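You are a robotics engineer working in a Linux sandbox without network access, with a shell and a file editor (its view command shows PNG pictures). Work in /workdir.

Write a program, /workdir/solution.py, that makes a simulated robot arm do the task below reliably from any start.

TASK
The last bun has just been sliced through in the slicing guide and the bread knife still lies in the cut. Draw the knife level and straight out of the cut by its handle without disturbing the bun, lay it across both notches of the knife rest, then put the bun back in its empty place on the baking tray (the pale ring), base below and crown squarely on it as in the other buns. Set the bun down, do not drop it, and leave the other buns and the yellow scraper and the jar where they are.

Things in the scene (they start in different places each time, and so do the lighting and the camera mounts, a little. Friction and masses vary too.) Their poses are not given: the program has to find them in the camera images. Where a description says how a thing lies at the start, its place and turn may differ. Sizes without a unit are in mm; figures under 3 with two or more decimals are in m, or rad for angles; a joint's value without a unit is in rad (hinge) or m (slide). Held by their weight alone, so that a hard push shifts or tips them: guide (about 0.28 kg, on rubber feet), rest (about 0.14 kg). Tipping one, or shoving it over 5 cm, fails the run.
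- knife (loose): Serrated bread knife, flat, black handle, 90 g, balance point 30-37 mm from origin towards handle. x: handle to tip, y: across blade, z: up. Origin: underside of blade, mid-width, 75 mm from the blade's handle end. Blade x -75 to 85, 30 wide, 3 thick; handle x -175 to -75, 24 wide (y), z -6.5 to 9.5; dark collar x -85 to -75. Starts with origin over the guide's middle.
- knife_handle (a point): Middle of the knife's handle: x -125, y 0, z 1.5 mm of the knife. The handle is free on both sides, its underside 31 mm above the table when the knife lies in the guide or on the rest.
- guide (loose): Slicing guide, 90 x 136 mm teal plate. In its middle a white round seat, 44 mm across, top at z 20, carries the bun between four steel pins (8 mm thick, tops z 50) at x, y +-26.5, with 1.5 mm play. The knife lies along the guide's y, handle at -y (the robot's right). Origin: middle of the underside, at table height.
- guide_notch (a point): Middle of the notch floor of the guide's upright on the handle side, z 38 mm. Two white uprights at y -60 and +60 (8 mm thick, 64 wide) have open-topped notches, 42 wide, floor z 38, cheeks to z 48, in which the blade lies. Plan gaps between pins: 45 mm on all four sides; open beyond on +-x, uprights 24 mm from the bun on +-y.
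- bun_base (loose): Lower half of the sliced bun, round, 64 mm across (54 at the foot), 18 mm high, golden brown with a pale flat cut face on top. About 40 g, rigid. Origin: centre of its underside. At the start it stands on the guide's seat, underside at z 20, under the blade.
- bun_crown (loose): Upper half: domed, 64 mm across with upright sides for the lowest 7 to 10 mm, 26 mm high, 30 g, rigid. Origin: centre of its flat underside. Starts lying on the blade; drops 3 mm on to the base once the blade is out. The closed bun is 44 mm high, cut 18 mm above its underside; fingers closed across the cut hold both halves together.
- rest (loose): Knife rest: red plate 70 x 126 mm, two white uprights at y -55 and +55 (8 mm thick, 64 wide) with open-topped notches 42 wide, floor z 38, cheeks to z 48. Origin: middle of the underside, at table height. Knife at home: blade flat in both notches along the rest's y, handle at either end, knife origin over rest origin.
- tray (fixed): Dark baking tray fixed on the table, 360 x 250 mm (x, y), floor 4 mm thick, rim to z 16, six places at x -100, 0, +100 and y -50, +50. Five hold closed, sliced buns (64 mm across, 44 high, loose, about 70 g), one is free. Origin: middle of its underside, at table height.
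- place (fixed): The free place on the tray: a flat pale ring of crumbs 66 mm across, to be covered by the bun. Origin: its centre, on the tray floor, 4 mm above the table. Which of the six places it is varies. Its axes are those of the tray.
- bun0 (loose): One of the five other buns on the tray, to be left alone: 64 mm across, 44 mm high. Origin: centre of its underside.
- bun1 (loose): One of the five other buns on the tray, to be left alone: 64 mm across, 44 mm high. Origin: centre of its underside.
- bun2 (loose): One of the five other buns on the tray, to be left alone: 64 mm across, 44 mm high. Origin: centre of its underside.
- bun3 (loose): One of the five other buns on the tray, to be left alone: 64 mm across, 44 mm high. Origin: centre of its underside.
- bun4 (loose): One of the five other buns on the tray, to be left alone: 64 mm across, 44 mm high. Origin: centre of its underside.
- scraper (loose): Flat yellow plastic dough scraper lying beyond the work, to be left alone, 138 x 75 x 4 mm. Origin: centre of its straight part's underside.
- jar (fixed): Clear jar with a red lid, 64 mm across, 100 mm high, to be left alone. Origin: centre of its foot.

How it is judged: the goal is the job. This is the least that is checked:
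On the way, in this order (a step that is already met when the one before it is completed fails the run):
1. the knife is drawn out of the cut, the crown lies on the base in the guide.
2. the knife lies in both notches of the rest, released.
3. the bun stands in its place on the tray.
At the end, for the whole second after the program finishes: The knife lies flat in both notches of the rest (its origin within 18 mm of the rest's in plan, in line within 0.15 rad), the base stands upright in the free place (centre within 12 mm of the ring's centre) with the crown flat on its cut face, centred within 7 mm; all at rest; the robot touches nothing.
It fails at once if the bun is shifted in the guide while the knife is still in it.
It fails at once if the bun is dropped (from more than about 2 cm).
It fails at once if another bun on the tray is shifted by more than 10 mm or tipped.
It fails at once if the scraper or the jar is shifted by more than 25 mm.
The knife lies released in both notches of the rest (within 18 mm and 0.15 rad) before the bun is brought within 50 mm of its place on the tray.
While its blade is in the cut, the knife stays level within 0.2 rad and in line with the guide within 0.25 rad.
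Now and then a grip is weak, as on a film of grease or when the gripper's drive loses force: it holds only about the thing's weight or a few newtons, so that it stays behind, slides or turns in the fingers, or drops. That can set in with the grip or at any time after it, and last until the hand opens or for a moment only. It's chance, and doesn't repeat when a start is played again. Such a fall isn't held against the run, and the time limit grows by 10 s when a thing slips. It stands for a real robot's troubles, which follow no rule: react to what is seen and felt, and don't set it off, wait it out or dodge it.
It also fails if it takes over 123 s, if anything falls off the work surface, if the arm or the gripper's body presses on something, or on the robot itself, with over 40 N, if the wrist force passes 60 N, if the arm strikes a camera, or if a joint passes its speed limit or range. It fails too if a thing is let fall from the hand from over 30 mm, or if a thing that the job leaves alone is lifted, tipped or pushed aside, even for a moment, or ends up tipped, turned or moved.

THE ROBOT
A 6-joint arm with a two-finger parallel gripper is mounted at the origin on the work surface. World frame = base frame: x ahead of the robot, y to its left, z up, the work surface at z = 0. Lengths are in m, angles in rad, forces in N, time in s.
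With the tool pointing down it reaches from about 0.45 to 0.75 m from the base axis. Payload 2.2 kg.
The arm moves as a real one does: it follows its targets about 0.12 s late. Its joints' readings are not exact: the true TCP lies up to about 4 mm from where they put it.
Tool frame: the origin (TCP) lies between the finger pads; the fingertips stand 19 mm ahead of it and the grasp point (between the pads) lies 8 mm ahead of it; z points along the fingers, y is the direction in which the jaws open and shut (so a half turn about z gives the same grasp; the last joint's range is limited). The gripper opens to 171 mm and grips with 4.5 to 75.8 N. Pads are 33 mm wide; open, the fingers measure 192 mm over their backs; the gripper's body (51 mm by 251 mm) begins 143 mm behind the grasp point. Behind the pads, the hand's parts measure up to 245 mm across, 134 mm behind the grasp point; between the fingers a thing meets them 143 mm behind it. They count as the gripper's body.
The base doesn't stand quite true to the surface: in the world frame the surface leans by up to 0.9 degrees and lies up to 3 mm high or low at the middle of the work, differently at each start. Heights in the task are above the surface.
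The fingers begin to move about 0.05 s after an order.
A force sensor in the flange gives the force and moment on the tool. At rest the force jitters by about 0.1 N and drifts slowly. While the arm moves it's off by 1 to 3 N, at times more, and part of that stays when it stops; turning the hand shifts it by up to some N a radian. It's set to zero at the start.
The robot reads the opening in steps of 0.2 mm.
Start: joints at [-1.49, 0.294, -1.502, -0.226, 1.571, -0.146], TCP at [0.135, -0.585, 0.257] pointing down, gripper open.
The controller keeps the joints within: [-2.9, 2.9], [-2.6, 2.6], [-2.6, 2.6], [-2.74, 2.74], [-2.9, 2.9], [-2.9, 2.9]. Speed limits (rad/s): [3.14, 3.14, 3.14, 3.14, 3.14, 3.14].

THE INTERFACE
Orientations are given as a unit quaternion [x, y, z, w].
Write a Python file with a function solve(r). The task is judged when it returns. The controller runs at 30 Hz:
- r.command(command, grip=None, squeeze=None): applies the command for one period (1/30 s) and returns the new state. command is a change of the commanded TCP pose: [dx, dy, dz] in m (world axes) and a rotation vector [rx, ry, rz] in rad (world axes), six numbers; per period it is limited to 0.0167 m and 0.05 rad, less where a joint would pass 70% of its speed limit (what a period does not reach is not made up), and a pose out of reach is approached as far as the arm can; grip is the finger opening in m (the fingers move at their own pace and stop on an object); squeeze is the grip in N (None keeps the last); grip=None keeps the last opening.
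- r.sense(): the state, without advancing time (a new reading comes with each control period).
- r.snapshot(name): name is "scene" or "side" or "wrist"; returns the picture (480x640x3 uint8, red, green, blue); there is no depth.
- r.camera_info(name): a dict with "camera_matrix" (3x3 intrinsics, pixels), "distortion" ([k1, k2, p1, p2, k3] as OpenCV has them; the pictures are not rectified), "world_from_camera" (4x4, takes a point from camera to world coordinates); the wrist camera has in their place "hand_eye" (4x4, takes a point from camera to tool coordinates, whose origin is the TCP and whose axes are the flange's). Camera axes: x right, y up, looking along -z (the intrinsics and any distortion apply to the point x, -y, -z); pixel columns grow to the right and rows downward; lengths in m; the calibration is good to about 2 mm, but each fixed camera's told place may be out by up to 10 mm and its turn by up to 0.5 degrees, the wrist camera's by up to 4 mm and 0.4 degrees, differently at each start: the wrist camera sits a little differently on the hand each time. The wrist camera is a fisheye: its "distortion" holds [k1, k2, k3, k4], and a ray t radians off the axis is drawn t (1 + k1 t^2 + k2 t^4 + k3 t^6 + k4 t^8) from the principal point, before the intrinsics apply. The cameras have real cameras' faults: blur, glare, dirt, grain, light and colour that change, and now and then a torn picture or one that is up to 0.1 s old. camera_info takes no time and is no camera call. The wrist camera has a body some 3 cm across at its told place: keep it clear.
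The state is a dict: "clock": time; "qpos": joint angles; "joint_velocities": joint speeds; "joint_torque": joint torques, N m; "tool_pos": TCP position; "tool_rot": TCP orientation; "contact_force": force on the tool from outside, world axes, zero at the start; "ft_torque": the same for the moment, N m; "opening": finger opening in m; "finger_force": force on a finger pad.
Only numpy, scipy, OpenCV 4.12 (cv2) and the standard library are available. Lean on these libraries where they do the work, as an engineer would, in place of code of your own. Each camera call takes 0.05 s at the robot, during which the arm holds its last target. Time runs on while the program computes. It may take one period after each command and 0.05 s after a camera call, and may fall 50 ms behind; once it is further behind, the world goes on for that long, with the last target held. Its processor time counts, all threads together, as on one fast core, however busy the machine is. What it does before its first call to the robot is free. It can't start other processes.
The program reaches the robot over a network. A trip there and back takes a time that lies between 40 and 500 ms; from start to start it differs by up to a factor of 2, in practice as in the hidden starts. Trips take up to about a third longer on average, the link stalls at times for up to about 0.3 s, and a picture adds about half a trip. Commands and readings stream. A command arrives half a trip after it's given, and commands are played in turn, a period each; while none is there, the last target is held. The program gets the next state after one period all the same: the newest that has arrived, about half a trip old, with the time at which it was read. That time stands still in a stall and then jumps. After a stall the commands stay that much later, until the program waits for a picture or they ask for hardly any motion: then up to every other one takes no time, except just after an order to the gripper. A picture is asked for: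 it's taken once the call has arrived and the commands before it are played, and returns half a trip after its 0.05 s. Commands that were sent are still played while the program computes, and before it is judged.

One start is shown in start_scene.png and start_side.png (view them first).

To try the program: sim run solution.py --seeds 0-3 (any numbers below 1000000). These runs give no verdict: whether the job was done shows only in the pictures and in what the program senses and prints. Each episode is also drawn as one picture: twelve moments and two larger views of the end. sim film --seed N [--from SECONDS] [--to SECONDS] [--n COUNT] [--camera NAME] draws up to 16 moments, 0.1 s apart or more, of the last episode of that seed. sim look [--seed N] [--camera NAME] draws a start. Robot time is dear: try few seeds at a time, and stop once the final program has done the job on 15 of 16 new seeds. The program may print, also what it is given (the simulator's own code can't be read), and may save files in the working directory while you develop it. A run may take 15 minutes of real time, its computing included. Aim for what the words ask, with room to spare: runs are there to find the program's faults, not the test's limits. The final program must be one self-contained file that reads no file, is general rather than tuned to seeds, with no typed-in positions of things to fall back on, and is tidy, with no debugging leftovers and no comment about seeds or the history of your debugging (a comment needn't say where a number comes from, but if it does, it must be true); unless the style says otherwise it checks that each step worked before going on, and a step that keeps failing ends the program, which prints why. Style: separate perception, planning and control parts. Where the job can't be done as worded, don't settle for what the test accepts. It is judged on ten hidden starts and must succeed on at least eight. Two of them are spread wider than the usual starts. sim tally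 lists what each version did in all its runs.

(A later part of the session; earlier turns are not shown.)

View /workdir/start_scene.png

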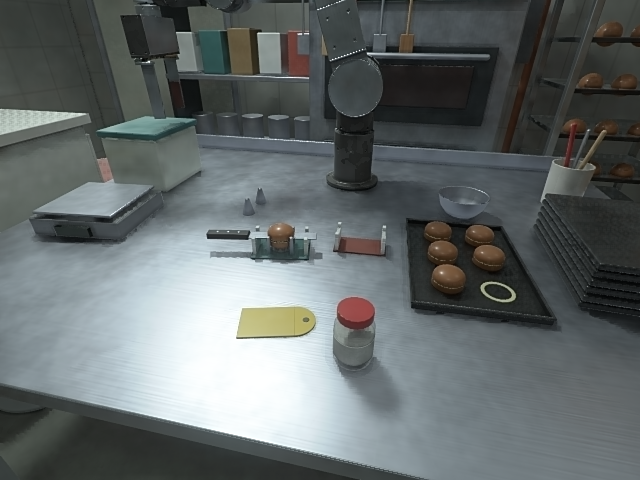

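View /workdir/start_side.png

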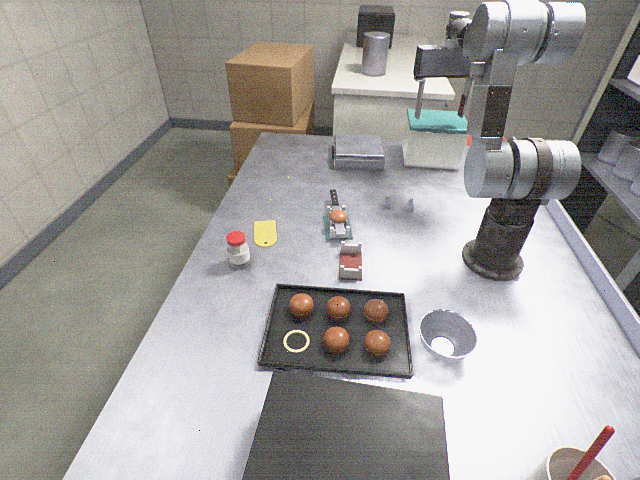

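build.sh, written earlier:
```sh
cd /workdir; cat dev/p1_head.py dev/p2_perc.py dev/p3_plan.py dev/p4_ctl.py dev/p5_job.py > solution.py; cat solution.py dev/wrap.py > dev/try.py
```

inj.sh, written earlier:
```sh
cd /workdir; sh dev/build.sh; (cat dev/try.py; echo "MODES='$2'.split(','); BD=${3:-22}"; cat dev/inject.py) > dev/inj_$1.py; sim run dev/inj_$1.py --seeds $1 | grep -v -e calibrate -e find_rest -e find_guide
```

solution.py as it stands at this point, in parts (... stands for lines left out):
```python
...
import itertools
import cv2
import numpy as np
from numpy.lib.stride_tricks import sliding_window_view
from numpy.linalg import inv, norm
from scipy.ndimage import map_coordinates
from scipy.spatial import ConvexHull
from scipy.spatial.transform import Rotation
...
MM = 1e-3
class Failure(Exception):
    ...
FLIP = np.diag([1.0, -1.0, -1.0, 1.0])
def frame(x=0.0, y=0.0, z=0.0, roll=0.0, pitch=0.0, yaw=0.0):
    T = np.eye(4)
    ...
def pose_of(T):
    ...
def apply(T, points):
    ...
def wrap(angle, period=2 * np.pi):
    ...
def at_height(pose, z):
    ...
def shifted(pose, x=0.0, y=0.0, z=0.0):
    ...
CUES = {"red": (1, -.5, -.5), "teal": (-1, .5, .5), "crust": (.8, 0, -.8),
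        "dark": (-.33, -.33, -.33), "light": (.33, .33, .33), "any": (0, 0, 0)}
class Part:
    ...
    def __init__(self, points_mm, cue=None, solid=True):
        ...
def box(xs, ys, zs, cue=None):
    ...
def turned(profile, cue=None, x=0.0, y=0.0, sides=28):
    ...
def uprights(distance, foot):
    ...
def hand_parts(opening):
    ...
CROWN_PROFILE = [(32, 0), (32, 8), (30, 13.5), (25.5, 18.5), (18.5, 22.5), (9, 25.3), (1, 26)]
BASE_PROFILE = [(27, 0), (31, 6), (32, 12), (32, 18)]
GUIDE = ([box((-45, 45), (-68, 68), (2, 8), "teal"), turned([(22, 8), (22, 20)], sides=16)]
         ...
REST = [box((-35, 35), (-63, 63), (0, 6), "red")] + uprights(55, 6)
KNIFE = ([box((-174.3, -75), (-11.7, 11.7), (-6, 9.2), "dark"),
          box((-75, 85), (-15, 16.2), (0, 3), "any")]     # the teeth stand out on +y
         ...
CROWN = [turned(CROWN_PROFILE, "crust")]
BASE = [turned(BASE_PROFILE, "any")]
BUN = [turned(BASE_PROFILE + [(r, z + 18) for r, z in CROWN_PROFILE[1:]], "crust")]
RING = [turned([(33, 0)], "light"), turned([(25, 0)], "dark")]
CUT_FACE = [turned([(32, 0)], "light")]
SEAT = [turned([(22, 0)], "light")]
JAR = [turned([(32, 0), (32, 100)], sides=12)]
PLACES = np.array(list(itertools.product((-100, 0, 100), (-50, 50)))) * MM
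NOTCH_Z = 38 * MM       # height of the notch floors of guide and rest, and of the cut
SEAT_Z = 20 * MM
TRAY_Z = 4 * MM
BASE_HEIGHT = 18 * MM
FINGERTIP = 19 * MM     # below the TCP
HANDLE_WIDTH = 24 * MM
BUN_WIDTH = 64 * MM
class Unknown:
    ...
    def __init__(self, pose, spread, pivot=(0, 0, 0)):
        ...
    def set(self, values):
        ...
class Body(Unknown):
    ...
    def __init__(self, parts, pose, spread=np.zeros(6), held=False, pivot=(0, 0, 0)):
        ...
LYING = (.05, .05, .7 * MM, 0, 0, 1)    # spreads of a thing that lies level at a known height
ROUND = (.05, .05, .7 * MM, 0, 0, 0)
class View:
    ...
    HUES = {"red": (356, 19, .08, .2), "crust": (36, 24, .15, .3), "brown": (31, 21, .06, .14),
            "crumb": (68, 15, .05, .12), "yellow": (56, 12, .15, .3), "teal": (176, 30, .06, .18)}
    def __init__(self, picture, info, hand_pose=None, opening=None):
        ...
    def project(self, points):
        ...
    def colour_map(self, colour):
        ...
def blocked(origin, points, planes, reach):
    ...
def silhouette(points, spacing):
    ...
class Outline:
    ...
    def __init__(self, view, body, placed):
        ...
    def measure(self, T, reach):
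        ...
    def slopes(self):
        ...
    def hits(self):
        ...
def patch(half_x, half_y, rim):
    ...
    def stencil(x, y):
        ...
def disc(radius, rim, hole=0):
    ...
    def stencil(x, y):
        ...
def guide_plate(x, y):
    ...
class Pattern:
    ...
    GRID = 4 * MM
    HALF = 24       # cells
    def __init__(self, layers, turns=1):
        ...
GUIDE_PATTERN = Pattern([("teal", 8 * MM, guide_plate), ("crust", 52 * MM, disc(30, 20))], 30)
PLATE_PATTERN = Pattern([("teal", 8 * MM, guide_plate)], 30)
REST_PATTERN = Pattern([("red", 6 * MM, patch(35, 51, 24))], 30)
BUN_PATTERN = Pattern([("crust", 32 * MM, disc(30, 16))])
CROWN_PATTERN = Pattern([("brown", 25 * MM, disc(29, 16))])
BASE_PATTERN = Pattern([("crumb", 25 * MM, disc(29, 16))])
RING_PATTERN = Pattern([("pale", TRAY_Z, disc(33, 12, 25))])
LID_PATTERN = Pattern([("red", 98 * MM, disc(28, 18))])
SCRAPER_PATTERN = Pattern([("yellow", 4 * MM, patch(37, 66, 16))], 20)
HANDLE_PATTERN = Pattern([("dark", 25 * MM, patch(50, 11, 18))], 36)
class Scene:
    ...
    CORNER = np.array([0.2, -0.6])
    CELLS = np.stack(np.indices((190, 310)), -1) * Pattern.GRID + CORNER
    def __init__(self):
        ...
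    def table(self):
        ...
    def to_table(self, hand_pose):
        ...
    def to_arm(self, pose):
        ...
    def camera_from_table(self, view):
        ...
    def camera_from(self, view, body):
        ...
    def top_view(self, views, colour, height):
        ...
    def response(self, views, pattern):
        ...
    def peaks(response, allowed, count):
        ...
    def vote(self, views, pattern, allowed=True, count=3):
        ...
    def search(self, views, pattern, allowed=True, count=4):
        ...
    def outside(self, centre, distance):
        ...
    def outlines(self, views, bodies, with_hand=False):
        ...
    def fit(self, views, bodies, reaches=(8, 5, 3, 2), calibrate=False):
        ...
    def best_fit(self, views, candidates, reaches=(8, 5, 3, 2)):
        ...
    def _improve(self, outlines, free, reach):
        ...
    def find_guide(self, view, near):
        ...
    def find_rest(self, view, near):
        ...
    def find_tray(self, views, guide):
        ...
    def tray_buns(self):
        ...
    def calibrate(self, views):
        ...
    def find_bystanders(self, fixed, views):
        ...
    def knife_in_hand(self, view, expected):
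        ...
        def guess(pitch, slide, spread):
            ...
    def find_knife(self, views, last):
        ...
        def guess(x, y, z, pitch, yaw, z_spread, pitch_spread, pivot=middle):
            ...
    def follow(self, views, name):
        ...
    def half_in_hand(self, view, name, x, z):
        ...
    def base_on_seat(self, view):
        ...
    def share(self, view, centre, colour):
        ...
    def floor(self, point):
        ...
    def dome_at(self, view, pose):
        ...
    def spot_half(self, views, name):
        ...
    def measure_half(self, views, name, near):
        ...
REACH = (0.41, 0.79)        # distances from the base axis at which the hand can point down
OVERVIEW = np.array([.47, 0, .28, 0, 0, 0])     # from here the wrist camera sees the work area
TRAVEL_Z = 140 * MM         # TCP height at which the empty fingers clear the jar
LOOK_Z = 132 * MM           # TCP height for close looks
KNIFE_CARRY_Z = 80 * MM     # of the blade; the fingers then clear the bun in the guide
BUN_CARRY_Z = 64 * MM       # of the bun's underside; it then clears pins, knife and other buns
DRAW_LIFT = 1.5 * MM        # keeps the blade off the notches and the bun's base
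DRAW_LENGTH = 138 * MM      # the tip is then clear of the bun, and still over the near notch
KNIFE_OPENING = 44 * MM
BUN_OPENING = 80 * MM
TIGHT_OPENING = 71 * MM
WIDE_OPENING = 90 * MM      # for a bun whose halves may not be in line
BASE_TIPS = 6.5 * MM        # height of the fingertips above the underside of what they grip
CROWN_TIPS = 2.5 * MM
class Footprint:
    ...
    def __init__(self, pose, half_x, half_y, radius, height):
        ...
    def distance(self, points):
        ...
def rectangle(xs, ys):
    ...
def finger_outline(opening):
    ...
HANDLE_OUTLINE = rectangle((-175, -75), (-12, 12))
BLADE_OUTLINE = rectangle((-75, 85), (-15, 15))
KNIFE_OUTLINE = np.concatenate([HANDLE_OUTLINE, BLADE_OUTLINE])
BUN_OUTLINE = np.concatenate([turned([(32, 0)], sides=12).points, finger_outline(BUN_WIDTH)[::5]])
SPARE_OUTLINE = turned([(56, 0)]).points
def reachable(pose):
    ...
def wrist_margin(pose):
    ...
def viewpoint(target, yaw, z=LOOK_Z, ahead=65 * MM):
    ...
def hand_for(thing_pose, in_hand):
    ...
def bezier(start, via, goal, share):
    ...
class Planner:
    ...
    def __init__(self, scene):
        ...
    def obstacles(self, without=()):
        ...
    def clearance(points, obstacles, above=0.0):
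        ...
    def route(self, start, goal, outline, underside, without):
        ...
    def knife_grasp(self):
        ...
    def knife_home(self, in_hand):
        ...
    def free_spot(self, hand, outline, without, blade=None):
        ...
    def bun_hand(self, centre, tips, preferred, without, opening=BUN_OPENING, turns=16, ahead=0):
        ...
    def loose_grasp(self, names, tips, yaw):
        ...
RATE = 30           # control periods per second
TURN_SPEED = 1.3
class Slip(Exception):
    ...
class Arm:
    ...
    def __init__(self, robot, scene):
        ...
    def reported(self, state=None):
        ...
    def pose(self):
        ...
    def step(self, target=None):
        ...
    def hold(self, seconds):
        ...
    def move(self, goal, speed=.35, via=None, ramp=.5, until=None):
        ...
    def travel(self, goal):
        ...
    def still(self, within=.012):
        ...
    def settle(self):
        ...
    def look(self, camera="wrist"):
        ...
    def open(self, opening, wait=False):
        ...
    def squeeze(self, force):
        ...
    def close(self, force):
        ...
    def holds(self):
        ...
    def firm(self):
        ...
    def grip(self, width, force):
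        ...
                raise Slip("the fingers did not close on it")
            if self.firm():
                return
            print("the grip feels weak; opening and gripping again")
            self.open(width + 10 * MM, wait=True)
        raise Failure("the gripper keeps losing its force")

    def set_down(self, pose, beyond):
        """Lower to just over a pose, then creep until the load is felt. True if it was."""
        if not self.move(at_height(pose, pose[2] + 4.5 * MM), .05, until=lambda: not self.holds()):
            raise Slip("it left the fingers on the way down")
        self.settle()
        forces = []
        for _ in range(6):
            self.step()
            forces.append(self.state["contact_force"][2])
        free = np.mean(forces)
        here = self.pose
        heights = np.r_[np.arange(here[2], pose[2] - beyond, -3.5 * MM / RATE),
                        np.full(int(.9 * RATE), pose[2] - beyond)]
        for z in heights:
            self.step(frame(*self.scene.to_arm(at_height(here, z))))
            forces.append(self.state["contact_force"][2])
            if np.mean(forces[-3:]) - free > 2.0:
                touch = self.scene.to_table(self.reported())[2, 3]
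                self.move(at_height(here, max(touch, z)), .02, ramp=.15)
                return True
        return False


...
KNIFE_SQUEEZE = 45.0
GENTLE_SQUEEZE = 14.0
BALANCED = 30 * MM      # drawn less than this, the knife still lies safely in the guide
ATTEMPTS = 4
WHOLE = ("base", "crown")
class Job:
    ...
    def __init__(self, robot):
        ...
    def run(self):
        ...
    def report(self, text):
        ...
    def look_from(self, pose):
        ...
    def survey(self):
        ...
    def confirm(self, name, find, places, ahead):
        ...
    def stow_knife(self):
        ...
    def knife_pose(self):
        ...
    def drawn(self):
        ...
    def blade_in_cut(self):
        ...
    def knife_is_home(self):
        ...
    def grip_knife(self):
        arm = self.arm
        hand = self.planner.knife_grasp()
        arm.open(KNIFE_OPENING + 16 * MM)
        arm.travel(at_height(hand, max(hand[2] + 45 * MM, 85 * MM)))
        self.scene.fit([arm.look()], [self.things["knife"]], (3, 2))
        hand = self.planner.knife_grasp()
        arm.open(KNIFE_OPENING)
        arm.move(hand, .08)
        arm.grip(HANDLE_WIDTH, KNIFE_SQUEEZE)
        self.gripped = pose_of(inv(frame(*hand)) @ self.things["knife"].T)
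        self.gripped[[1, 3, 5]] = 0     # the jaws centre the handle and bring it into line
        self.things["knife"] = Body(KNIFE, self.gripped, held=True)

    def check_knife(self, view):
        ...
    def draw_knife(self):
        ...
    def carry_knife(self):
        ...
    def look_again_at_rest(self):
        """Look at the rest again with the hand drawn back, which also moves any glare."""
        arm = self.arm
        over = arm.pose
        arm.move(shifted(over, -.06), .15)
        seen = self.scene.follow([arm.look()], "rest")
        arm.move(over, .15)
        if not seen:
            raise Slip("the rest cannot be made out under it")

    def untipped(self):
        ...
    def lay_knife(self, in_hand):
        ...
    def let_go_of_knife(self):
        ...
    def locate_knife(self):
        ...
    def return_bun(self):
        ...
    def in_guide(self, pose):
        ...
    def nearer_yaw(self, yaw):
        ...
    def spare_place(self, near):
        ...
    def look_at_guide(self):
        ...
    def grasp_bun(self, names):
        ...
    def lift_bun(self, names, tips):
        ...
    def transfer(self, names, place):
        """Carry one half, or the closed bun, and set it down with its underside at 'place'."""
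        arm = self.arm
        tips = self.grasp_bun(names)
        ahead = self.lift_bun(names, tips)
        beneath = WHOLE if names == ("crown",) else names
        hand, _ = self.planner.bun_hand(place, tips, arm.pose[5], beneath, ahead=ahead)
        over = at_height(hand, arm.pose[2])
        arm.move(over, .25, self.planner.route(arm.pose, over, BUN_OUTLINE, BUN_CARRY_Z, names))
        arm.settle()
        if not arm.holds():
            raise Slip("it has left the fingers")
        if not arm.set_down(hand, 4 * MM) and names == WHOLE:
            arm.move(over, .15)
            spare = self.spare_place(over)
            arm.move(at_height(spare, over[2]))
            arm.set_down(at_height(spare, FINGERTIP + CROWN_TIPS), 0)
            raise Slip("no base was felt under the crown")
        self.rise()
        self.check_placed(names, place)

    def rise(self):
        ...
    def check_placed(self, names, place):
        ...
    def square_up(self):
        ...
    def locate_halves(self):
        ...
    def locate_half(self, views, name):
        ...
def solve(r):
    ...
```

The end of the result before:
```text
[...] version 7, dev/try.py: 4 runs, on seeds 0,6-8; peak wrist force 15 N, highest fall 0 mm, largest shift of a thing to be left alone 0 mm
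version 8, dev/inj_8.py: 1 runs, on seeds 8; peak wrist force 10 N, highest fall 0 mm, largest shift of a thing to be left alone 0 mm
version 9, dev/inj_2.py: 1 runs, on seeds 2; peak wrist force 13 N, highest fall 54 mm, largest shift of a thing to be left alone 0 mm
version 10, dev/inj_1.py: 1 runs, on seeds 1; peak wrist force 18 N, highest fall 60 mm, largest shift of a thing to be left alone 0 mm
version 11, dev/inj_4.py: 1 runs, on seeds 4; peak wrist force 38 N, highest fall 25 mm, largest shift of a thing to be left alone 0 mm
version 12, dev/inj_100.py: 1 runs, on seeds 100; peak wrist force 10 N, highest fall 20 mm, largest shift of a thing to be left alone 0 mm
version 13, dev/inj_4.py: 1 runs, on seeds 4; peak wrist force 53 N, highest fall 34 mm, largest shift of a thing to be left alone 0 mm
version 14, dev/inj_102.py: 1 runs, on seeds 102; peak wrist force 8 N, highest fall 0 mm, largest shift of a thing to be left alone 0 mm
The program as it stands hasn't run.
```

```bash
cd /workdir && sed -n 1,330p dev/p2_perc.py
```

```bash
cd /workdir && sed -n 330,640p dev/p2_perc.py; cat dev/wrap.py dev/inj.sh; ls dev
```

```text
# ======================================================================================
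# Perception
# ======================================================================================

class Unknown:
    """A pose that is being estimated, with a Gaussian prior; a spread of 0 holds a value.

    The six values and their spreads are those of the point 'pivot' of the frame.
    """

    def __init__(self, pose, spread, pivot=(0, 0, 0)):
        self.pivot = np.array(pivot, float)
        self.mean = shifted(np.array(pose, float), *pivot)
        self.spread = np.array(spread, float)
        self.set(self.mean)

    def set(self, values):
        self.values = values
        self.T = frame(*values)
        self.T[:3, 3] = apply(self.T, -self.pivot)
        self.q = np.r_[self.T[:3, 3], values[3:]]


class Body(Unknown):
    """A thing with a model. Its pose is in the table frame, or the hand frame when held."""

    def __init__(self, parts, pose, spread=np.zeros(6), held=False, pivot=(0, 0, 0)):
        super().__init__(pose, spread, pivot)
        self.parts = parts
        self.held = held
        self.support = 0.0      # how well the last fit was borne out, from 0 to 1


LYING = (.05, .05, .7 * MM, 0, 0, 1)    # spreads of a thing that lies level at a known height
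ROUND = (.05, .05, .7 * MM, 0, 0, 0)


class View:
    """One picture, white-balanced, with the lens and the pose it was taken from."""

    # Middle and half width of the hue in degrees; chroma at which a match begins and is full.
    HUES = {"red": (356, 19, .08, .2), "crust": (36, 24, .15, .3), "brown": (31, 21, .06, .14),
            "crumb": (68, 15, .05, .12), "yellow": (56, 12, .15, .3), "teal": (176, 30, .06, .18)}

    def __init__(self, picture, info, hand_pose=None, opening=None):
        self.K, self.distortion = np.array(info["camera_matrix"]), np.array(info["distortion"])
        self.hand_pose = hand_pose
        self.on_wrist = hand_pose is not None
        if self.on_wrist:
            self.told = FLIP @ np.array(info["hand_eye"]) @ FLIP
            self.hand = Body(hand_parts(opening), np.zeros(6), held=True)
            self.jitter = Unknown(np.zeros(6), [.3 * MM] * 3 + [.001] * 3)
        else:
            self.told = np.array(info["world_from_camera"]) @ FLIP
        sample = cv2.blur(picture, (5, 5))[8:330:6, 8::6].reshape(-1, 3) + 1.0
        sample = sample[(sample.max(1) < 245) & (sample.min(1) > 25)]
        tint = np.ones(3)
        if len(sample) > 100:
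            tint = np.median(sample / sample.mean(1, keepdims=True), axis=0)
        balanced = picture.astype(np.float32) / tint.astype(np.float32)
        self.image = cv2.GaussianBlur(np.minimum(balanced, 255 / float(tint.max())), (0, 0), .7)
        self._hsv = None

    def project(self, points):
        """Pixels of points given in the camera's frame (x right, y down, z ahead)."""
        x, y = (points[:, :2] / np.maximum(points[:, 2:], 1e-3)).T
        r2 = x * x + y * y
        if self.on_wrist:
            k1, k2, k3, k4 = self.distortion[:4]
            r = np.sqrt(r2) + 1e-9
            t = np.arctan(r)
            t2 = t * t
            gain = t * (1 + t2 * (k1 + t2 * (k2 + t2 * (k3 + t2 * k4)))) / r
            x, y = x * gain, y * gain
        else:
            k1, k2, p1, p2, k3 = self.distortion
            r2 = np.minimum(r2, 1.5)
            gain = 1 + r2 * (k1 + r2 * (k2 + r2 * k3))
            x, y = (x * gain + 2 * p1 * x * y + p2 * (r2 + 2 * x * x),
                    y * gain + 2 * p2 * x * y + p1 * (r2 + 2 * y * y))
        return np.c_[x * self.K[0, 0] + self.K[0, 2], y * self.K[1, 1] + self.K[1, 2]]

    def colour_map(self, colour):
        """How well each pixel matches one of the scene's colours, from 0 to 1."""
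        if self._hsv is None:
            smooth = cv2.GaussianBlur(self.image, (0, 0), 1.0)
            hue, saturation, value = cv2.split(cv2.cvtColor(smooth, cv2.COLOR_RGB2HSV))
            self._hsv = hue, saturation * value / (value + 25), cv2.log(value + 12)
        hue, chroma, light = self._hsv
        if colour == "dark":
            contrast = cv2.blur(light, (41, 41)) - light
            return np.clip(contrast / .45, 0, 1) * np.clip(2 - chroma / .15, 0, 1)
        if colour == "pale":
            return np.clip((light - cv2.blur(light, (15, 15))) / .12, 0, 1)
        centre, half, least, full = self.HUES[colour]
        off = np.abs(hue - centre)
        off = np.minimum(off, 360 - off)
        return (np.clip((half - off) / 6 + .5, 0, 1)
                * np.clip((chroma - least) / (full - least), 0, 1))


def blocked(origin, points, planes, reach):
    """Whether the lines from origin to points enter a convex part by the share 'reach'."""
    start = planes[:, :3] @ origin + planes[:, 3]
    rate = (points - origin) @ planes[:, :3].T
    cross = -start / np.where(np.abs(rate) < 1e-12, 1e-12, rate)
    enter = np.where(rate < 0, cross, 0).max(1)
    leave = np.where(rate >= 0, cross, 9).min(1)
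    return (enter < leave) & (enter < reach)


def silhouette(points, spacing):
    """Samples on the outline of a convex cloud in the camera's frame, and their directions."""
    flat = (points[:, :2] / np.maximum(points[:, 2:], 1e-3)).astype(np.float32)
    corners = points[cv2.convexHull(flat * 500, returnPoints=False).ravel()]
    sides = np.roll(corners, -1, 0) - corners
    rays = corners / norm(corners, axis=1, keepdims=True)
    lengths = norm(np.roll(rays, -1, 0) - rays, axis=1) + 1e-9
    ends = np.cumsum(lengths)
    count = max(int(ends[-1] / spacing), 6)
    along = (np.arange(count) + .5) * ends[-1] / count
    index = np.searchsorted(ends, along)
    share = 1 - (ends[index] - along) / lengths[index]
    direction = sides[index] / (norm(sides[index], axis=1, keepdims=True) + 1e-12)
    return corners[index] + share[:, None] * sides[index], direction


class Outline:
    """The visible outline samples of one body in one view, and the edges found near them."""

    def __init__(self, view, body, placed):
        """'placed' maps this body and all that may hide it to their camera-frame poses."""
        self.view, self.body = view, body
        rows = []
        for k, part in enumerate(body.parts):
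            if part.cue:
                points, along = silhouette(apply(placed[body], part.points), 2.5 / view.K[0, 0])
                rows.append((points, along, np.full(len(points), k)))
        points, along, owner = (np.concatenate(column) for column in zip(*rows))
        rays = points / norm(points, axis=1, keepdims=True)
        outward = np.cross(along, rays)
        outward /= norm(outward, axis=1, keepdims=True) + 1e-12
        beside = points + outward * norm(points, axis=1, keepdims=True) * 1.5 / view.K[0, 0]
        cues = np.array([part.cue or "" for part in body.parts])[owner]
        pixels = view.project(points)
        keep = (points[:, 2] > .05) & np.all((pixels > 6) & (pixels < (633, 473)), axis=1)
        for other, T in placed.items():
            centres = apply(T, [part.centre for part in other.parts])
            misses = np.sqrt(np.maximum((centres ** 2).sum(1) - (rays @ centres.T) ** 2, 0))
            close = keep[:, None] & (misses < [part.radius + 3 * MM for part in other.parts])
            if other is body:
                close[np.arange(len(owner)), owner] = False
            for k in np.flatnonzero(close.any(0)):
                part, test, back = other.parts[k], np.flatnonzero(close[:, k]), inv(T)
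                if part.planes is None:
                    continue
                # There is no edge to be seen against a part of the same colour.
                alike = (cues[test] == part.cue) & ((other is body) | (part.cue == "crust"))
                hidden = (blocked(back[:3, 3], apply(back, points[test]), part.planes, .995)
                          | blocked(back[:3, 3], apply(back, beside[test]), part.planes,
                                    np.where(alike, 9, .97)))
                keep[test[hidden]] = False
        back = inv(placed[body])
        self.points, self.beside = apply(back, points[keep]), apply(back, beside[keep])
        self.cues = cues[keep]
        self.cue_weights = np.array([CUES[c] for c in self.cues], np.float32).reshape(-1, 3)

    def measure(self, T, reach):
        """Look across the outline, up to 'reach' pixels each way, for the likeliest edge."""
        self.seen = apply(T, self.points)
        self.pixels = self.view.project(self.seen)
        normal = self.view.project(apply(T, self.beside)) - self.pixels
        self.normal = normal / (norm(normal, axis=1, keepdims=True) + 1e-12)
        steps = np.arange(-reach - 1.5, reach + 1.6, .5)
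        line = self.pixels[:, None] + steps[:, None] * self.normal[:, None]
        sideways = self.normal[:, None, ::-1] * (1, -1)
        profile = sum(cv2.remap(self.view.image, (line + s * sideways).astype(np.float32), None,
                                cv2.INTER_LINEAR) for s in (-1.2, 0, 1.2)) / 3
        drop, steps = profile[:, :-4] - profile[:, 4:], steps[3:-3]
        strength = np.where((self.cues == "any")[:, None],
                            np.sqrt(np.einsum("nsc,nsc->ns", drop, drop) / 3),
                            np.einsum("nsc,nc->ns", drop, self.cue_weights))
        mid, left, right = strength[:, 1:-1], strength[:, :-2], strength[:, 2:]
        peaks = np.where((mid >= left) & (mid > right), np.maximum(mid, 0), 0)
        best = np.argmax(peaks * np.exp(-(steps / reach) ** 2), axis=1)
        at = np.arange(len(best)), best
        bend = np.minimum(left[at] + right[at] - 2 * mid[at], -1e-6)
        self.offset = steps[best] + np.clip(.25 * (left[at] - right[at]) / bend, -.5, .5)
        self.weight = peaks[at] ** 2 / (peaks[at] ** 2 + 9.0 ** 2)

    def slopes(self):
        """Outward motion in pixels of each sample per metre of motion in the camera's frame."""
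        return np.stack([((self.view.project(self.seen + step) - self.pixels)
                          * self.normal).sum(1) / 1e-5 for step in np.eye(3) * 1e-5], axis=1)

    def hits(self):
        """For each sample, how surely it lies on an edge of the right kind."""
        growth = np.clip(np.median(self.offset), -.6, .6)
        return self.weight * np.exp(-((self.offset - growth) / 1.4) ** 2)


def patch(half_x, half_y, rim):
    """Stencil of a rectangle: +1 on it, -1 on a rim around it."""
    def stencil(x, y):
        outside = np.maximum(abs(x) - half_x, abs(y) - half_y)
        return 1 * (outside <= 0) - ((outside > 3) & (outside < rim))
    return stencil


def disc(radius, rim, hole=0):
    """Stencil of a disc or a ring."""
    def stencil(x, y):
        r = np.hypot(x, y)
        return (1 * ((r >= hole) & (r <= radius))
                - ((r < hole - 3) | ((r > radius + 3) & (r < radius + rim))))
    return stencil


def guide_plate(x, y):
    return np.where((np.hypot(x, y) < 36) | ((abs(x) < 18) & (abs(y) < 70)), 0,
                    patch(45, 68, 20)(x, y))


class Pattern:
    """What a thing looks like from above: layers of (colour, height, stencil), at several turns."""

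    GRID = 4 * MM
    HALF = 24       # cells

    def __init__(self, layers, turns=1):
        self.yaws = wrap(np.arange(turns) * np.pi / turns, np.pi)
        self.layers = [(colour, z) for colour, z, _ in layers]
        u, v = (np.indices((2 * self.HALF + 1,) * 2) - self.HALF) * self.GRID / MM
        self.kernels = []
        for _, _, stencil in layers:
            masks = [stencil(u * np.cos(a) + v * np.sin(a), v * np.cos(a) - u * np.sin(a))
                     for a in self.yaws]
            self.kernels.append(np.array([(m > 0) / (m > 0).sum() - (m < 0) / (m < 0).sum()
                                          for m in masks], np.float32) / len(layers))


GUIDE_PATTERN = Pattern([("teal", 8 * MM, guide_plate), ("crust", 52 * MM, disc(30, 20))], 30)
PLATE_PATTERN = Pattern([("teal", 8 * MM, guide_plate)], 30)
REST_PATTERN = Pattern([("red", 6 * MM, patch(35, 51, 24))], 30)
BUN_PATTERN = Pattern([("crust", 32 * MM, disc(30, 16))])
CROWN_PATTERN = Pattern([("brown", 25 * MM, disc(29, 16))])
BASE_PATTERN = Pattern([("crumb", 25 * MM, disc(29, 16))])
RING_PATTERN = Pattern([("pale", TRAY_Z, disc(33, 12, 25))])
LID_PATTERN = Pattern([("red", 98 * MM, disc(28, 18))])
SCRAPER_PATTERN = Pattern([("yellow", 4 * MM, patch(37, 66, 16))], 20)
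HANDLE_PATTERN = Pattern([("dark", 25 * MM, patch(50, 11, 18))], 36)


class Scene:
    """What is known of the table, the things on it and the wrist camera's true mounting."""

    # The top views cover all that the arm can reach ahead of it.
    CORNER = np.array([0.2, -0.6])
    CELLS = np.stack(np.indices((190, 310)), -1) * Pattern.GRID + CORNER

    def __init__(self):
        self.mount = Unknown(np.zeros(6), [2.3 * MM] * 3 + [.004] * 3)
        self.lean = Unknown(np.zeros(6), [0, 0, 0, .004, .004, .004])       # of the hand
        self.level = Unknown(np.zeros(6), [0, 0, 3 * MM, .008, .008, 0])    # of the table
        self.middle = frame(0.6)
        self.things = {}
        self.tray = self.scraper = None

    # ---- frames ----------------------------------------------------------------------

    @property
    def table(self):
        return self.middle @ self.level.T @ inv(self.middle)

    def to_table(self, hand_pose):
        """The hand's true pose in the table frame, from the 4x4 pose that the arm reports."""
        T = hand_pose.copy()
        T[:3, :3] = self.lean.T[:3, :3] @ T[:3, :3]
        return inv(self.table) @ T

    def to_arm(self, pose):
        """The pose to ask of the arm so that the hand takes 'pose' in the table frame."""
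        T = self.table @ frame(*pose)
        T[:3, :3] = self.lean.T[:3, :3].T @ T[:3, :3]
        return pose_of(T)

    def camera_from_table(self, view):
        if not view.on_wrist:
            return inv(view.told) @ self.table
        return inv(self.to_table(view.hand_pose) @ view.jitter.T @ view.told @ self.mount.T)

    def camera_from(self, view, body):
        if body.held:
            return inv(view.told @ self.mount.T) @ body.T
        return self.camera_from_table(view) @ body.T

    # ---- coarse search: colour patterns in top views ---------------------------------

    def top_view(self, views, colour, height):
        """The mean colour map of the views, laid on the level 'height' above the table."""
        total, count = 0, 0
        for view in views:
            plan = self.CELLS[::3, ::3]
            points = np.c_[plan.reshape(-1, 2), np.full(plan.size // 2, height)]
            pixels = view.project(apply(self.camera_from_table(view), points))
            pixels = cv2.warpAffine(pixels.reshape(plan.shape).astype(np.float32),
                                    np.eye(2, 3) * 3, self.CELLS.shape[1::-1])
            free = np.ones(view.image.shape[:2], np.float32)
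            if view.on_wrist:
                T = self.camera_from(view, view.hand)
                for part in view.hand.parts:
                    corners = view.project(silhouette(apply(T, part.points), .03)[0])
                    cv2.fillPoly(free, [np.clip(corners, -3000, 3000).astype(np.int32)], 0)
                free = cv2.erode(free, np.ones((7, 7), np.uint8))
            total += cv2.remap(view.colour_map(colour) * free, pixels, None, cv2.INTER_LINEAR)
            count += cv2.remap(free, pixels, None, cv2.INTER_LINEAR)
        return total / np.maximum(count, 1)

    def response(self, views, pattern):
        """How well the pattern, averaged over its turns, matches at each cell; and the layers."""
        layers = [self.top_view(views, colour, z) for colour, z in pattern.layers]
        return sum(cv2.filter2D(layer, -1, kernels.mean(0), borderType=cv2.BORDER_CONSTANT)
                   for layer, kernels in zip(layers, pattern.kernels)), layers

    @staticmethod
    def peaks(response, allowed, count):
        """The cells of the highest separate peaks of a map."""
        response = np.where(allowed, response, -1).astype(np.float32)
        for _ in range(count):
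            i, j = np.unravel_index(np.argmax(response), response.shape)
```

```text
            i, j = np.unravel_index(np.argmax(response), response.shape)
            cv2.circle(response, (int(j), int(i)), 14, -1, cv2.FILLED)
            yield i, j

    def vote(self, views, pattern, allowed=True, count=3):
        """Rough places of a pattern, best first, on which differently placed cameras agree."""
        votes = sum(cv2.dilate(self.response([view], pattern)[0], np.ones((7, 7)))
                    for view in views)
        return [self.CELLS[cell] for cell in self.peaks(cv2.blur(votes, (7, 7)), allowed, count)]

    def search(self, views, pattern, allowed=True, count=4):
        """The best matches of a pattern in wrist views as (score, x, y, yaw), best first."""
        response, layers = self.response(views, pattern)
        play, size = 5, 2 * Pattern.HALF + 1
        layers = [np.pad(layer, Pattern.HALF + play) for layer in layers]
        matches = []
        for i, j in self.peaks(response, allowed, count):
            scores = sum(np.tensordot(
                sliding_window_view(layer[i:i + size + 2 * play, j:j + size + 2 * play],
                                    (size, size)), kernels, ((2, 3), (1, 2)))
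                for layer, kernels in zip(layers, pattern.kernels))
            di, dj, k = np.unravel_index(np.argmax(scores), scores.shape)
            x, y = self.CELLS[i, j] + Pattern.GRID * (np.array([di, dj]) - play)
            matches.append((scores[di, dj, k], x, y, pattern.yaws[k]))
        return sorted(matches, reverse=True)

    def outside(self, centre, distance):
        """The cells of the top views that lie beyond a distance from a point."""
        return norm(self.CELLS - centre[:2], axis=-1) > distance

    # ---- fine fit: model outlines on picture edges -----------------------------------

    def outlines(self, views, bodies, with_hand=False):
        found = []
        for view in views:
            placed = {body: self.camera_from(view, body)
                      for body in [*self.things.values(), *bodies, view.hand]}
            found += [Outline(view, body, placed) for body in bodies + [view.hand] * with_hand]
        return [outline for outline in found if len(outline.points) >= 6]

    def fit(self, views, bodies, reaches=(8, 5, 3, 2), calibrate=False):
        """Move bodies (and the calibration) until their outlines lie on the pictures' edges."""
        unknowns = list(bodies)
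        if calibrate:
            unknowns += [self.mount, self.lean, self.level] + [view.jitter for view in views]
        free = [(u, i) for u in unknowns for i in range(6) if u.spread[i] > 0]
        for stage, reach in enumerate(reaches):
            if stage % 2 == 0:
                outlines = self.outlines(views, bodies, calibrate)
            for _ in range(2):
                self._improve(outlines, free, reach)
        for outline in outlines:
            outline.measure(self.camera_from(outline.view, outline.body), 3)
        for body in bodies:
            hits = np.concatenate([np.zeros(8)] + [o.hits() for o in outlines if o.body is body])
            body.support = float(hits.mean())
        return outlines

    def best_fit(self, views, candidates, reaches=(8, 5, 3, 2)):
        """Fit each of several guesses at one thing; return the one best borne out."""
        for body in candidates:
            self.fit(views, [body], reaches)
        return max(candidates, key=lambda body: body.support)

    def _improve(self, outlines, free, reach):
        """One robust Gauss-Newton step."""
        poses = [self.camera_from(o.view, o.body) for o in outlines]
        changes = [{} for _ in outlines]
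        for column, (unknown, i) in enumerate(free):
            values = unknown.values
            unknown.set(values + 1e-6 * np.eye(6)[i])
            for o, T, change in zip(outlines, poses, changes):
                if unknown in (o.body, o.view.jitter, self.mount, self.lean, self.level):
                    change[column] = (self.camera_from(o.view, o.body) - T)[:3] / 1e-6
            unknown.set(values)
        H = np.diag([u.spread[i] ** -2 for u, i in free])
        b = H @ np.array([u.mean[i] - u.values[i] for u, i in free])
        for o, T, change in zip(outlines, poses, changes):
            o.measure(T, reach)
            columns = list(change)
            points = np.c_[o.points, np.ones(len(o.points))]
            J = ((o.slopes()[:, :, None] * points[:, None]).reshape(-1, 12)
                 @ np.reshape(list(change.values()), (-1, 12)).T)
            w = .4 * o.weight / (1 + (o.offset / (.5 * reach)) ** 2) ** 2
            for cue in set(o.cues):
                # Blur and glare grow or shrink a whole outline: that part is eliminated.
                Jc, wc, rc = (a[o.cues == cue] for a in (J, w, o.offset))
                pull, firm = wc @ Jc, wc.sum() + 4
                H[np.ix_(columns, columns)] += (Jc.T * wc) @ Jc - np.outer(pull, pull) / firm
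                b[columns] += (Jc.T * wc) @ rc - pull * (wc @ rc) / firm
        for (unknown, i), step in zip(free, np.linalg.solve(H, b)):
            unknown.set(unknown.values + step * np.eye(6)[i])

    # ---- the things as they lie at the start -----------------------------------------

    def find_guide(self, view, near):
        """The guide with the bun and the knife in it; the handle is on the robot's right."""
        things = self.things
        for name in ("guide", "knife", "crown", "base"):
            things.pop(name, None)
        _, x, y, plate_yaw = self.search([view], GUIDE_PATTERN, ~self.outside(near, .04), 1)[0]
        crown = self.best_fit([view], [Body(CROWN, (x, y, NOTCH_Z + 3 * MM, 0, 0, 0), ROUND)],
                              (10, 6, 3, 2))
        x, y = crown.q[:2]
        things.update(crown=crown, base=Body(BASE, (x, y, SEAT_Z, 0, 0, 0)))
        # The handle is the darkest of the spokes that could lead away from the bun.
        headings = np.linspace(0, np.pi, 90)
        spoke = np.linspace(-.17, -.085, 12) + 1j * np.c_[[0, 6, -6, 22, -22]] * MM
        plan = (x + 1j * y + np.exp(1j * headings)[:, None, None] * spoke - complex(*self.CORNER))
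        dark = map_coordinates(self.top_view([view], "dark", 44 * MM),
                               np.array([plan.real, plan.imag]) / Pattern.GRID, order=1).mean(2)
        heading = headings[np.argmax(dark[:, :3].mean(1) - dark[:, 3:].mean(1))]
        knives = [Body(KNIFE, (x, y, NOTCH_Z, 0, 0, yaw), LYING)
                  for yaw in (heading, heading - .05, heading + .05, plate_yaw + np.pi / 2)]
        knife = things["knife"] = self.best_fit([view], knives, (6, 4, 3, 2))
        guide = things["guide"] = Body(GUIDE, (x, y, 0, 0, 0, knife.q[5] - np.pi / 2), LYING)
        self.fit([view], [guide], (5, 3, 2))
        return (knife.support + guide.support) / 2

    def find_rest(self, view, near):
        self.things.pop("rest", None)
        _, x, y, yaw = self.search([view], REST_PATTERN, ~self.outside(near, .04), 1)[0]
        # An upright may hide one end of the plate, which shifts or turns the match.
        starts = [shifted(np.array([x, y, 0, 0, 0, yaw + turn]), y=along * MM)
                  for turn, along in ((0, 0), (0, -20), (0, -10), (0, 10), (0, 20), (np.pi / 2, 0))]
        self.things["rest"] = self.best_fit([view], [Body(REST, q, LYING) for q in starts])
        return self.things["rest"].support

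    def find_tray(self, views, guide):
        """The lattice of six places that best explains five buns and one ring."""
        allowed = self.outside(guide, .08)
        buns, ring = (cv2.dilate(self.response(views, pattern)[0] * allowed, np.ones((3, 3)))
                      for pattern in (BUN_PATTERN, RING_PATTERN))
        anchors = np.array([m[1:3] for m in self.search(views, BUN_PATTERN, allowed, 6)])
        yaws = np.arange(-np.pi / 2, np.pi / 2, .03)
        lattice = np.array([PLACES @ frame(yaw=yaw)[:2, :2].T for yaw in yaws])
        places = (anchors[:, None, None, None] + lattice[:, None] - lattice[:, :, None])
        cells = np.clip(np.round((places - self.CORNER) / Pattern.GRID).astype(int), 0,
                        np.array(buns.shape) - 1)
        on_bun, on_ring = (m[cells[..., 0], cells[..., 1]] for m in (buns, ring))
        scores = on_bun.sum(-1, keepdims=True) - 2 * on_bun + on_ring
        best = np.unravel_index(np.argmax(scores), scores.shape)[:-1]
        self.tray = np.r_[places[best].mean(0), 0, 0, 0, yaws[best[1]]]
        for name in ["ring"] + [f"bun{k}" for k in range(5)]:
            self.things.pop(name, None)
        buns, rings = ([Body(parts, (x, y, TRAY_Z, 0, 0, 0), ROUND) for x, y in places[best]]
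                       for parts in (BUN, RING))
        for bodies in (buns, rings):
            self.fit(views[-1:], bodies, (8, 4))
        free = np.argmax(scores[best] + [r.support - b.support for r, b in zip(rings, buns)])
        del buns[free]
        self.things.update({f"bun{k}": bun for k, bun in enumerate(buns)}, ring=rings[free])

    def tray_buns(self):
        return [self.things[f"bun{k}"] for k in range(5)]

    def calibrate(self, views):
        """Fit the camera's mounting, the table and the things to all wrist views at once."""
        bodies = [self.things[name] for name in ("guide", "knife", "crown", "rest", "ring")]
        self.fit(views, bodies, (7, 5, 3, 2), calibrate=True)
        self.fit(views, self.tray_buns(), (5, 2))
        self.tray[:2] = np.mean([b.q[:2] for b in [self.things["ring"], *self.tray_buns()]], axis=0)

    def find_bystanders(self, fixed, views):
        """The jar and the scraper, which are only to be kept clear of."""
        allowed = self.outside(self.things["rest"].q, .07) & self.outside(self.tray, .14)
        near = self.vote(fixed + views, LID_PATTERN, allowed, 1)[0]
        self.things["jar"] = Body(JAR, (*near, 0, 0, 0, 0))
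        near = self.vote(fixed + views, SCRAPER_PATTERN, allowed, 1)[0]
        score, x, y, yaw = self.search(views, SCRAPER_PATTERN, ~self.outside(near, .03), 1)[0]
        self.scraper = np.array([x, y, 0, 0, 0, yaw] if score > .2 else [*near, 0, 0, 0, 0])

    # ---- the knife and the bun later on ----------------------------------------------

    def knife_in_hand(self, view, expected):
        """The knife's pose in the hand: as expected, unless a slid or tipped one fits better."""
        self.things.pop("knife", None)
        grip = np.array([inv(frame(*expected))[0, 3], 0, 0])
        gripped = shifted(expected, *grip)

        def guess(pitch, slide, spread):
            pose = shifted(gripped + (0, 0, 0, 0, pitch, 0), slide - grip[0])
            return Body(KNIFE, pose, spread, held=True, pivot=grip - (slide, 0, 0))

        knife = guess(0, 0, (2 * MM, .5 * MM, .3 * MM, 0, .002, .01))
        self.fit([view], [knife], (3, 2))
        moves = ([(pitch, 0) for pitch in (0, .07, .15, .25, .36, .5, .7)]
                 + [(0, slide * MM) for slide in (8, 18, 30, 42, 54, 66)])
        moved = self.best_fit([view], [guess(*move, (8 * MM, .5 * MM, 1.5 * MM, 0, .1, .01))
                                       for move in moves], (6, 3))
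        if moved.support > knife.support + .06:
            knife = moved
        self.things["knife"] = knife
        return knife

    def find_knife(self, views, last):
        """The knife near its last known pose, for choice in a way it can be expected to lie."""
        self.things.pop("knife", None)
        middle, heel = (-.125, 0, 0), (-.175, 0, -6.5 * MM)
        handle = apply(frame(*last), middle)
        places = [(*handle[:2], last[5])] + [
            (x, y, last[5] + wrap(yaw - last[5], np.pi)) for _, x, y, yaw in
            self.search(views, HANDLE_PATTERN, ~self.outside(handle, .2), 8)]

        def guess(x, y, z, pitch, yaw, z_spread, pitch_spread, pivot=middle):
            return Body(KNIFE, shifted(np.array([x, y, z, 0, pitch, yaw]), .125),
                        (.02, .02, z_spread, 0, pitch_spread, .2), pivot=pivot)

        rough = self.best_fit(views, [guess(x, y, z, 0, yaw, .01, .1) for x, y, yaw in places
                                      for z in (12 * MM, NOTCH_Z)], (10, 5, 3))
        x, y, z = apply(rough.T, middle)
        yaw = rough.q[5]
        # The three rivets look alike, so the fit may be one rivet out along the handle.
        spots = [(x + d * np.cos(yaw), y + d * np.sin(yaw)) for d in (0, -.025, .025)]
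        expected = self.best_fit(views, [body for spot in spots for body in (
            guess(*spot, NOTCH_Z, 0, yaw, MM, 0),                   # in two notches
            guess(*spot, 8.5 * MM, .04, yaw, 3 * MM, 0),            # on the table
            guess(*spot, 13.5 * MM, -.14, yaw, 2 * MM, .04, heel))])    # blade on a notch
        other = self.best_fit(views, [guess(x, y, z, pitch, yaw, .01, .1)
                                      for pitch in (-.2, 0, .15, .3)], (8, 5, 3, 3, 2, 2))
        self.things["knife"] = other if other.support > expected.support + .08 else expected
        return self.things["knife"]

    def follow(self, views, name):
        """Fit the guide or the rest again, searching around it if it seems to have been pushed."""
        old = self.things.pop(name)
        best = self.best_fit(views, [Body(old.parts, old.q, LYING)], (5, 3, 2))
        if best.support < .5 and self.outlines(views, [old]):
            pattern = REST_PATTERN if name == "rest" else PLATE_PATTERN
            starts = [shifted(np.r_[x, y, old.q[2:5], old.q[5] + wrap(yaw - old.q[5], np.pi)], y=dy)
                      for _, x, y, yaw in self.search(views, pattern, ~self.outside(old.q, .06), 1)
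                      for dy in np.linspace(-.02, .02, 5)]
            moved = self.best_fit(views, [Body(old.parts, q, LYING) for q in starts])
            if moved.support > best.support + .1:
                best = moved
        self.things[name] = best if best.support > .35 else old
        return best.support > .35

    def half_in_hand(self, view, name, x, z):
        """The uppermost held half, expected with its underside at (x, 0, z) in the hand frame."""
        self.things.pop(name, None)
        self.things[name] = self.best_fit([view], [Body(
            CROWN if name == "crown" else BASE, (x, 0, z, 0, 0, 0), (6 * MM, MM, MM, 0, 0, 0),
            held=True)], (6, 4, 2))
        return self.things[name]

    def base_on_seat(self, view):
        """Whether the base's outline shows in the guide beyond the lifted crown, or the seat's."""
        guide = self.things["guide"].q
        base, seat = (self.best_fit([view], [Body(parts, at_height(guide, guide[2] + z),
                                                  (MM, MM, 0, 0, 0, 0))], (3, 2))
                      for parts, z in ((CUT_FACE, NOTCH_Z), (SEAT, SEAT_Z)))
        return base.support > max(seat.support, .3)

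    def share(self, view, centre, colour):
        """How much of a small level disc shows a colour; 0 when it is out of the picture."""
        grid = (np.indices((13, 13)).reshape(2, -1).T - 6) * 4.5 * MM
        grid = grid[norm(grid, axis=1) < 27.5 * MM]
        points = np.c_[grid, np.zeros(len(grid))] + centre[:3]
        pixels = view.project(apply(self.camera_from_table(view), points)).round().astype(int)
        pixels = pixels[np.all((pixels > 2) & (pixels < (637, 330)), axis=1)]
        if len(pixels) < 10:
            return 0.0
        return float(view.colour_map(colour)[pixels[:, 1], pixels[:, 0]].mean())

    def floor(self, point):
        """The height of what a bun would stand on at a point."""
        guide, rest = self.things["guide"].q, self.things["rest"].q
        for pose, half, z in ((guide, (10, 10), SEAT_Z), (guide, (45, 68), 8 * MM),
                              (rest, (35, 63), 6 * MM), (self.tray, (180, 125), TRAY_Z)):
            if np.all(np.abs(apply(inv(frame(*pose)), point[:3])[:2]) < np.array(half) * MM):
                return pose[2] + z
        return 0.0

    def dome_at(self, view, pose):
        """Whether a crown's brown dome, rather than a pale cut face, shows over a pose."""
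        return self.share(view, at_height(pose, pose[2] + 13 * MM), "brown") > .25

    def spot_half(self, views, name):
        """Roughly where the crown's dome or the base's cut face is seen, or None."""
        others = [body.q for body in (self.things["jar"], *self.tray_buns())]
        others += [shifted(self.scraper, y=y * MM) for y in (-45, -15, 15, 45)]
        allowed = np.all([self.outside(pose, .05) for pose in others], axis=0)
        pattern, colour = (CROWN_PATTERN, "brown") if name == "crown" else (BASE_PATTERN, "crumb")
        for score, x, y, _ in self.search(views, pattern, allowed):
            share = max(self.share(view, np.array([x, y, .025]), colour) for view in views)
            if score > .3 and share > .65 and min(norm(pose[:2] - (x, y)) for pose in others) > .05:
                return np.array([x, y, 0, 0, 0, 0])
        return None

    def measure_half(self, views, name, near):
        """Place a bun half from two or more views, on the floor or on the base where that fits."""
        self.things.pop(name, None)
        parts, floor = CROWN if name == "crown" else BASE, self.floor(near)
        levels = np.array([floor, floor + BASE_HEIGHT][:1 + (name == "crown")])
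        body = self.best_fit(views, [Body(parts, (*near[:2], z, 0, 0, 0), (.03, .03, .015, 0, 0, 0))
                                     for z in levels], (12, 8, 5, 3, 2, 2))
        levels += self.floor(body.q) - floor
        level = levels[np.argmin(np.abs(levels - body.q[2]))]
        standing = self.best_fit(views, [Body(parts, at_height(body.q, level), ROUND)], (6, 4, 2))
        error = body.q[2] - level
        if abs(error) < 6 * MM or body.q[2] < levels[0] or (
                abs(error) < 10 * MM and standing.support > body.support - .1):
            body = standing
        self.things[name] = body
        return body


# ---- development wrapper: records and prints ----
import pickle as _pk, os as _os, time as _time, traceback as _tb
np.set_printoptions(precision=4,suppress=True,linewidth=200)
class _Rec:
    def __init__(s,r): s.r=r; s.log=[]; s.shots=[]; s.hook=None
    def command(s,c,**k):
        if s.hook: k=s.hook(s,k)
        st=s.r.command(c,**k); s.log.append((np.array(c),k,st)); return st
    def sense(s): return s.r.sense()
    def camera_info(s,n): return s.r.camera_info(n)
    def snapshot(s,n):
        im=s.r.snapshot(n); s.shots.append((n,im,s.r.sense())); return im
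def _spy(cls,name,fmt):
    f=getattr(cls,name)
    def g(self,*a,**k):
        out=f(self,*a,**k); print('   ',round(_J.arm.state['clock'],1),name,fmt(self,a,out)); return out
    setattr(cls,name,g)
_spy(Scene,'calibrate',lambda S,a,o:f"mount {S.mount.q*1000} lean {S.lean.q[3:]*1000} level {S.level.q[2:5]*1000}\n     "+"".join(f" {n} {b.q[[0,1,5]].round(3)} {b.support:.2f}" for n,b in S.things.items() if n in('guide','knife','rest','ring','jar')))
_spy(Scene,'knife_in_hand',lambda S,a,o:f"{(o.q-a[1])*1000} {o.support:.2f}")
_spy(Scene,'find_knife',lambda S,a,o:f"{o.q} {o.support:.2f}")
_spy(Arm,'close',lambda A,a,o:f"{A.state['opening']:.4f} {A.state['finger_force']:.1f}")
_spy(Arm,'set_down',lambda A,a,o:f"{o} dz {(A.pose[2]-a[0][2])*1000:.1f}")
_spy(Job,'knife_is_home',lambda J,a,o:f"{o} {pose_of(inv(J.things['rest'].T)@J.things['knife'].T)} {J.things['knife'].support:.2f} {J.things['rest'].support:.2f}")
def solve(r):
    global _J
    rec=_Rec(r); _J=job=Job(rec)
    if '_inject' in globals(): _inject(rec,job)
    try: job.run()
    except Failure as f: job.report(f'stopping: {f}')
    except BaseException: print(_tb.format_exc())
    k=int(_time.time()*10)%1000000; print('record',k)
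    _pk.dump(({n:r.camera_info(n) for n in('scene','side','wrist')},rec.log,rec.shots),open(f'/workdir/dev/runs/r{k}.pkl','wb'))
_spy(Scene,'dome_at',lambda S,a,o:f"{o} {S.share(a[0],a[1]+(0,0,.015,0,0,0),'brown'):.2f}")
_spy(Scene,'base_on_seat',lambda S,a,o:f"{o} {getattr(S,'dbg','')}")
_spy(Scene,'spot_half',lambda S,a,o:f"{a[1]} {o}")
_spy(Scene,'measure_half',lambda S,a,o:f"{a[1]} {o.q[:3]} ring {(o.q-S.things['ring'].q)[:3]*1000} {o.support:.2f}")
_spy(Scene,'half_in_hand',lambda J,a,o:f"{o.q[:2]*1000} {o.support:.2f}")
_spy(Job,'look_at_guide',lambda J,a,o:f"{apply(inv(J.things['guide'].T),J.things['crown'].q[:3])*1000} {J.things['crown'].support:.2f} {J.things['guide'].support:.2f}")
_spy(Scene,'find_rest',lambda S,a,o:f"{a[1]} {o:.2f}")
_spy(Scene,'find_guide',lambda S,a,o:f"{a[1]} {o:.2f}")
cd /workdir; sh dev/build.sh; (cat dev/try.py; echo "MODES='$2'.split(','); BD=${3:-22}"; cat dev/inject.py) > dev/inj_$1.py; sim run dev/inj_$1.py --seeds $1 | grep -v -e calibrate -e find_rest -e find_guide
build.sh
data
inj.sh
inj_1.py
inj_100.py
inj_102.py
inj_2.py
inj_4.py
inj_8.py
inject.py
kin.py
o0.png
o1.png
o2.png
o3.png
o4.png
o5.png
o6.png
p1_head.py
p2_perc.py
p3_plan.py
p4_ctl.py
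p5_job.py
pad.py
rep.py
runs
show.py
survey.py
t1.py
t2.py
t3.py
t4.py
tr.py
try.py
viz.py
wrap.py
```

```bash
cd /workdir && python3 - <<'E'
import re
p='dev/p4_ctl.py'; s=open(p).read()
s=s.replace('''    def set_down(self, pose, beyond):
        """Lower to just over a pose, then creep until the load is felt. True if it was."""
        if not self.move(at_height(pose, pose[2] + 4.5 * MM), .05, until=lambda: not self.holds()):''','''    def set_down(self, pose, beyond, over=4.5 * MM):
        """Lower to just over a pose, then creep until the load is felt. True if it was."""
        if not self.move(at_height(pose, pose[2] + over), .05, until=lambda: not self.holds()):''')
open(p,'w').write(s)
p='dev/p5_job.py'; s=open(p).read()
s=s.replace('''        arm = self.arm
        tips = self.grasp_bun(names)
''','''        arm = self.arm
        # A whole bun picked up off the seat may hang askew, and so touch down early.
        early = 20 * MM if names == WHOLE and not self.in_guide(self.things["base"].q) else 4.5 * MM
        tips = self.grasp_bun(names)
''')
s=s.replace("if not arm.set_down(hand, 4 * MM) and names == WHOLE:","if not arm.set_down(hand, 4 * MM, early) and names == WHOLE:")
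s=s.replace("A whole bun picked up off the seat may","A whole bun picked up after a slip may")
open(p,'w').write(s)
E
sh dev/build.sh; awk 'length>100' solution.py; cat dev/inject.py; sed -n 160,172p dev/p5_job.py
```

```text
WG=.02392
def _inject(rec,job):
    st=dict(n=None,frames=0,w=0,done=set())
    def arm_at(delay,frames,extra): st.update(n=delay,frames=frames,extra=extra)
    cmd=rec.command
    def command(c,**k):
        if 'grip' in k: st['weak']=False
        if st.get('wn') is not None:
            st['wn']-=1
            if st['wn']==0: st['wn']=None; st['weak']=True; k=dict(k,grip=WG); print('    WEAK',job.arm.state['clock'])
        out=cmd(c,**k)
        if st.get('weak'): 
            st['f']=out['finger_force']; out=dict(out,finger_force=job.arm.force)
        return out
    rec.command=command
    def sense():
        out=rec.r.sense()
        if st.get('weak'): print('    true force',out['finger_force']); out=dict(out,finger_force=job.arm.force)
        return out
    rec.sense=sense
    def hook(s,k):
        if st['n'] is not None:
            st['n']-=1
            if st['n']==0: print('    INJECT',job.arm.state['clock']); k=dict(k,grip=job.arm.width+st['extra'])
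            if st['n']==-st['frames']: k=dict(k,grip=job.arm.width-.004); st['n']=None
        return k
    rec.hook=hook
    def once(tag):
        if tag in MODES and tag not in st['done']: st['done'].add(tag); return True
    mv=Arm.move
    import sys
    def move(self,goal,speed=.35,via=None,*a,**k):
        who=sys._getframe(1).f_code.co_name
        if who=='draw_knife' and speed==.06 and job.drawn()>.01 and once('kdraw'): arm_at(45,12,.006)
        if who=='carry_knife' and via is not None and once('kdrop'): arm_at(22,12,.006)
        if who=='carry_knife' and via is not None and once('kslip'): arm_at(22,3,.001)
        if who=='lift_bun' and once('blift'): arm_at(14,12,.006)
        if who=='transfer' and via is not None and once('bdrop'): arm_at(BD,12,.006)
        if who=='transfer' and via is not None and once('bslip'): arm_at(BD,3,.001)
        if who=='grasp_bun' and speed==.1 and once('bhigh'):
            goal=goal+(0,0,.013,0,0,0)
            if 'blind' in MODES: job.scene.base_on_seat=lambda v:False
        if who=='carry_knife' and via is None and once('wlift'): st['wn']=1
        if who=='carry_knife' and via is not None and once('wcarry'): st['wn']=BD
        if who=='set_down' and speed==.05 and job.arm.width>.05 and once('bdown'): arm_at(14,12,.006)
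        if who=='rise' and once('unsq'): job.squared=False
        if who=='grip_knife' and speed==.08 and 'kweak' in MODES and 'kweak' not in st['done']: pass
        return mv(self,goal,speed,via,*a,**k)
    Arm.move=move
        arm, things = self.arm, self.things
        level = pose_of(frame(*arm.pose) @ frame(*self.gripped))
        level[2:5] = KNIFE_CARRY_Z, 0, 0
        arm.move(hand_for(level, self.gripped), .1)
        slide, tip = self.check_knife(arm.look())
        if tip > .13 or slide > 15 * MM or not arm.firm():
            raise Slip("it has turned or slid in the fingers")
        in_hand = self.untipped()
        goal = hand_for(at_height(self.planner.knife_home(in_hand), KNIFE_CARRY_Z), in_hand)
        outline = apply(things["knife"].T, KNIFE_OUTLINE[::4])
        via = self.planner.route(arm.pose, goal, outline, goal[2] - FINGERTIP, ["knife"])
        arrived = arm.move(goal, .25, via, until=lambda: not arm.firm())
        view = arm.look()
```

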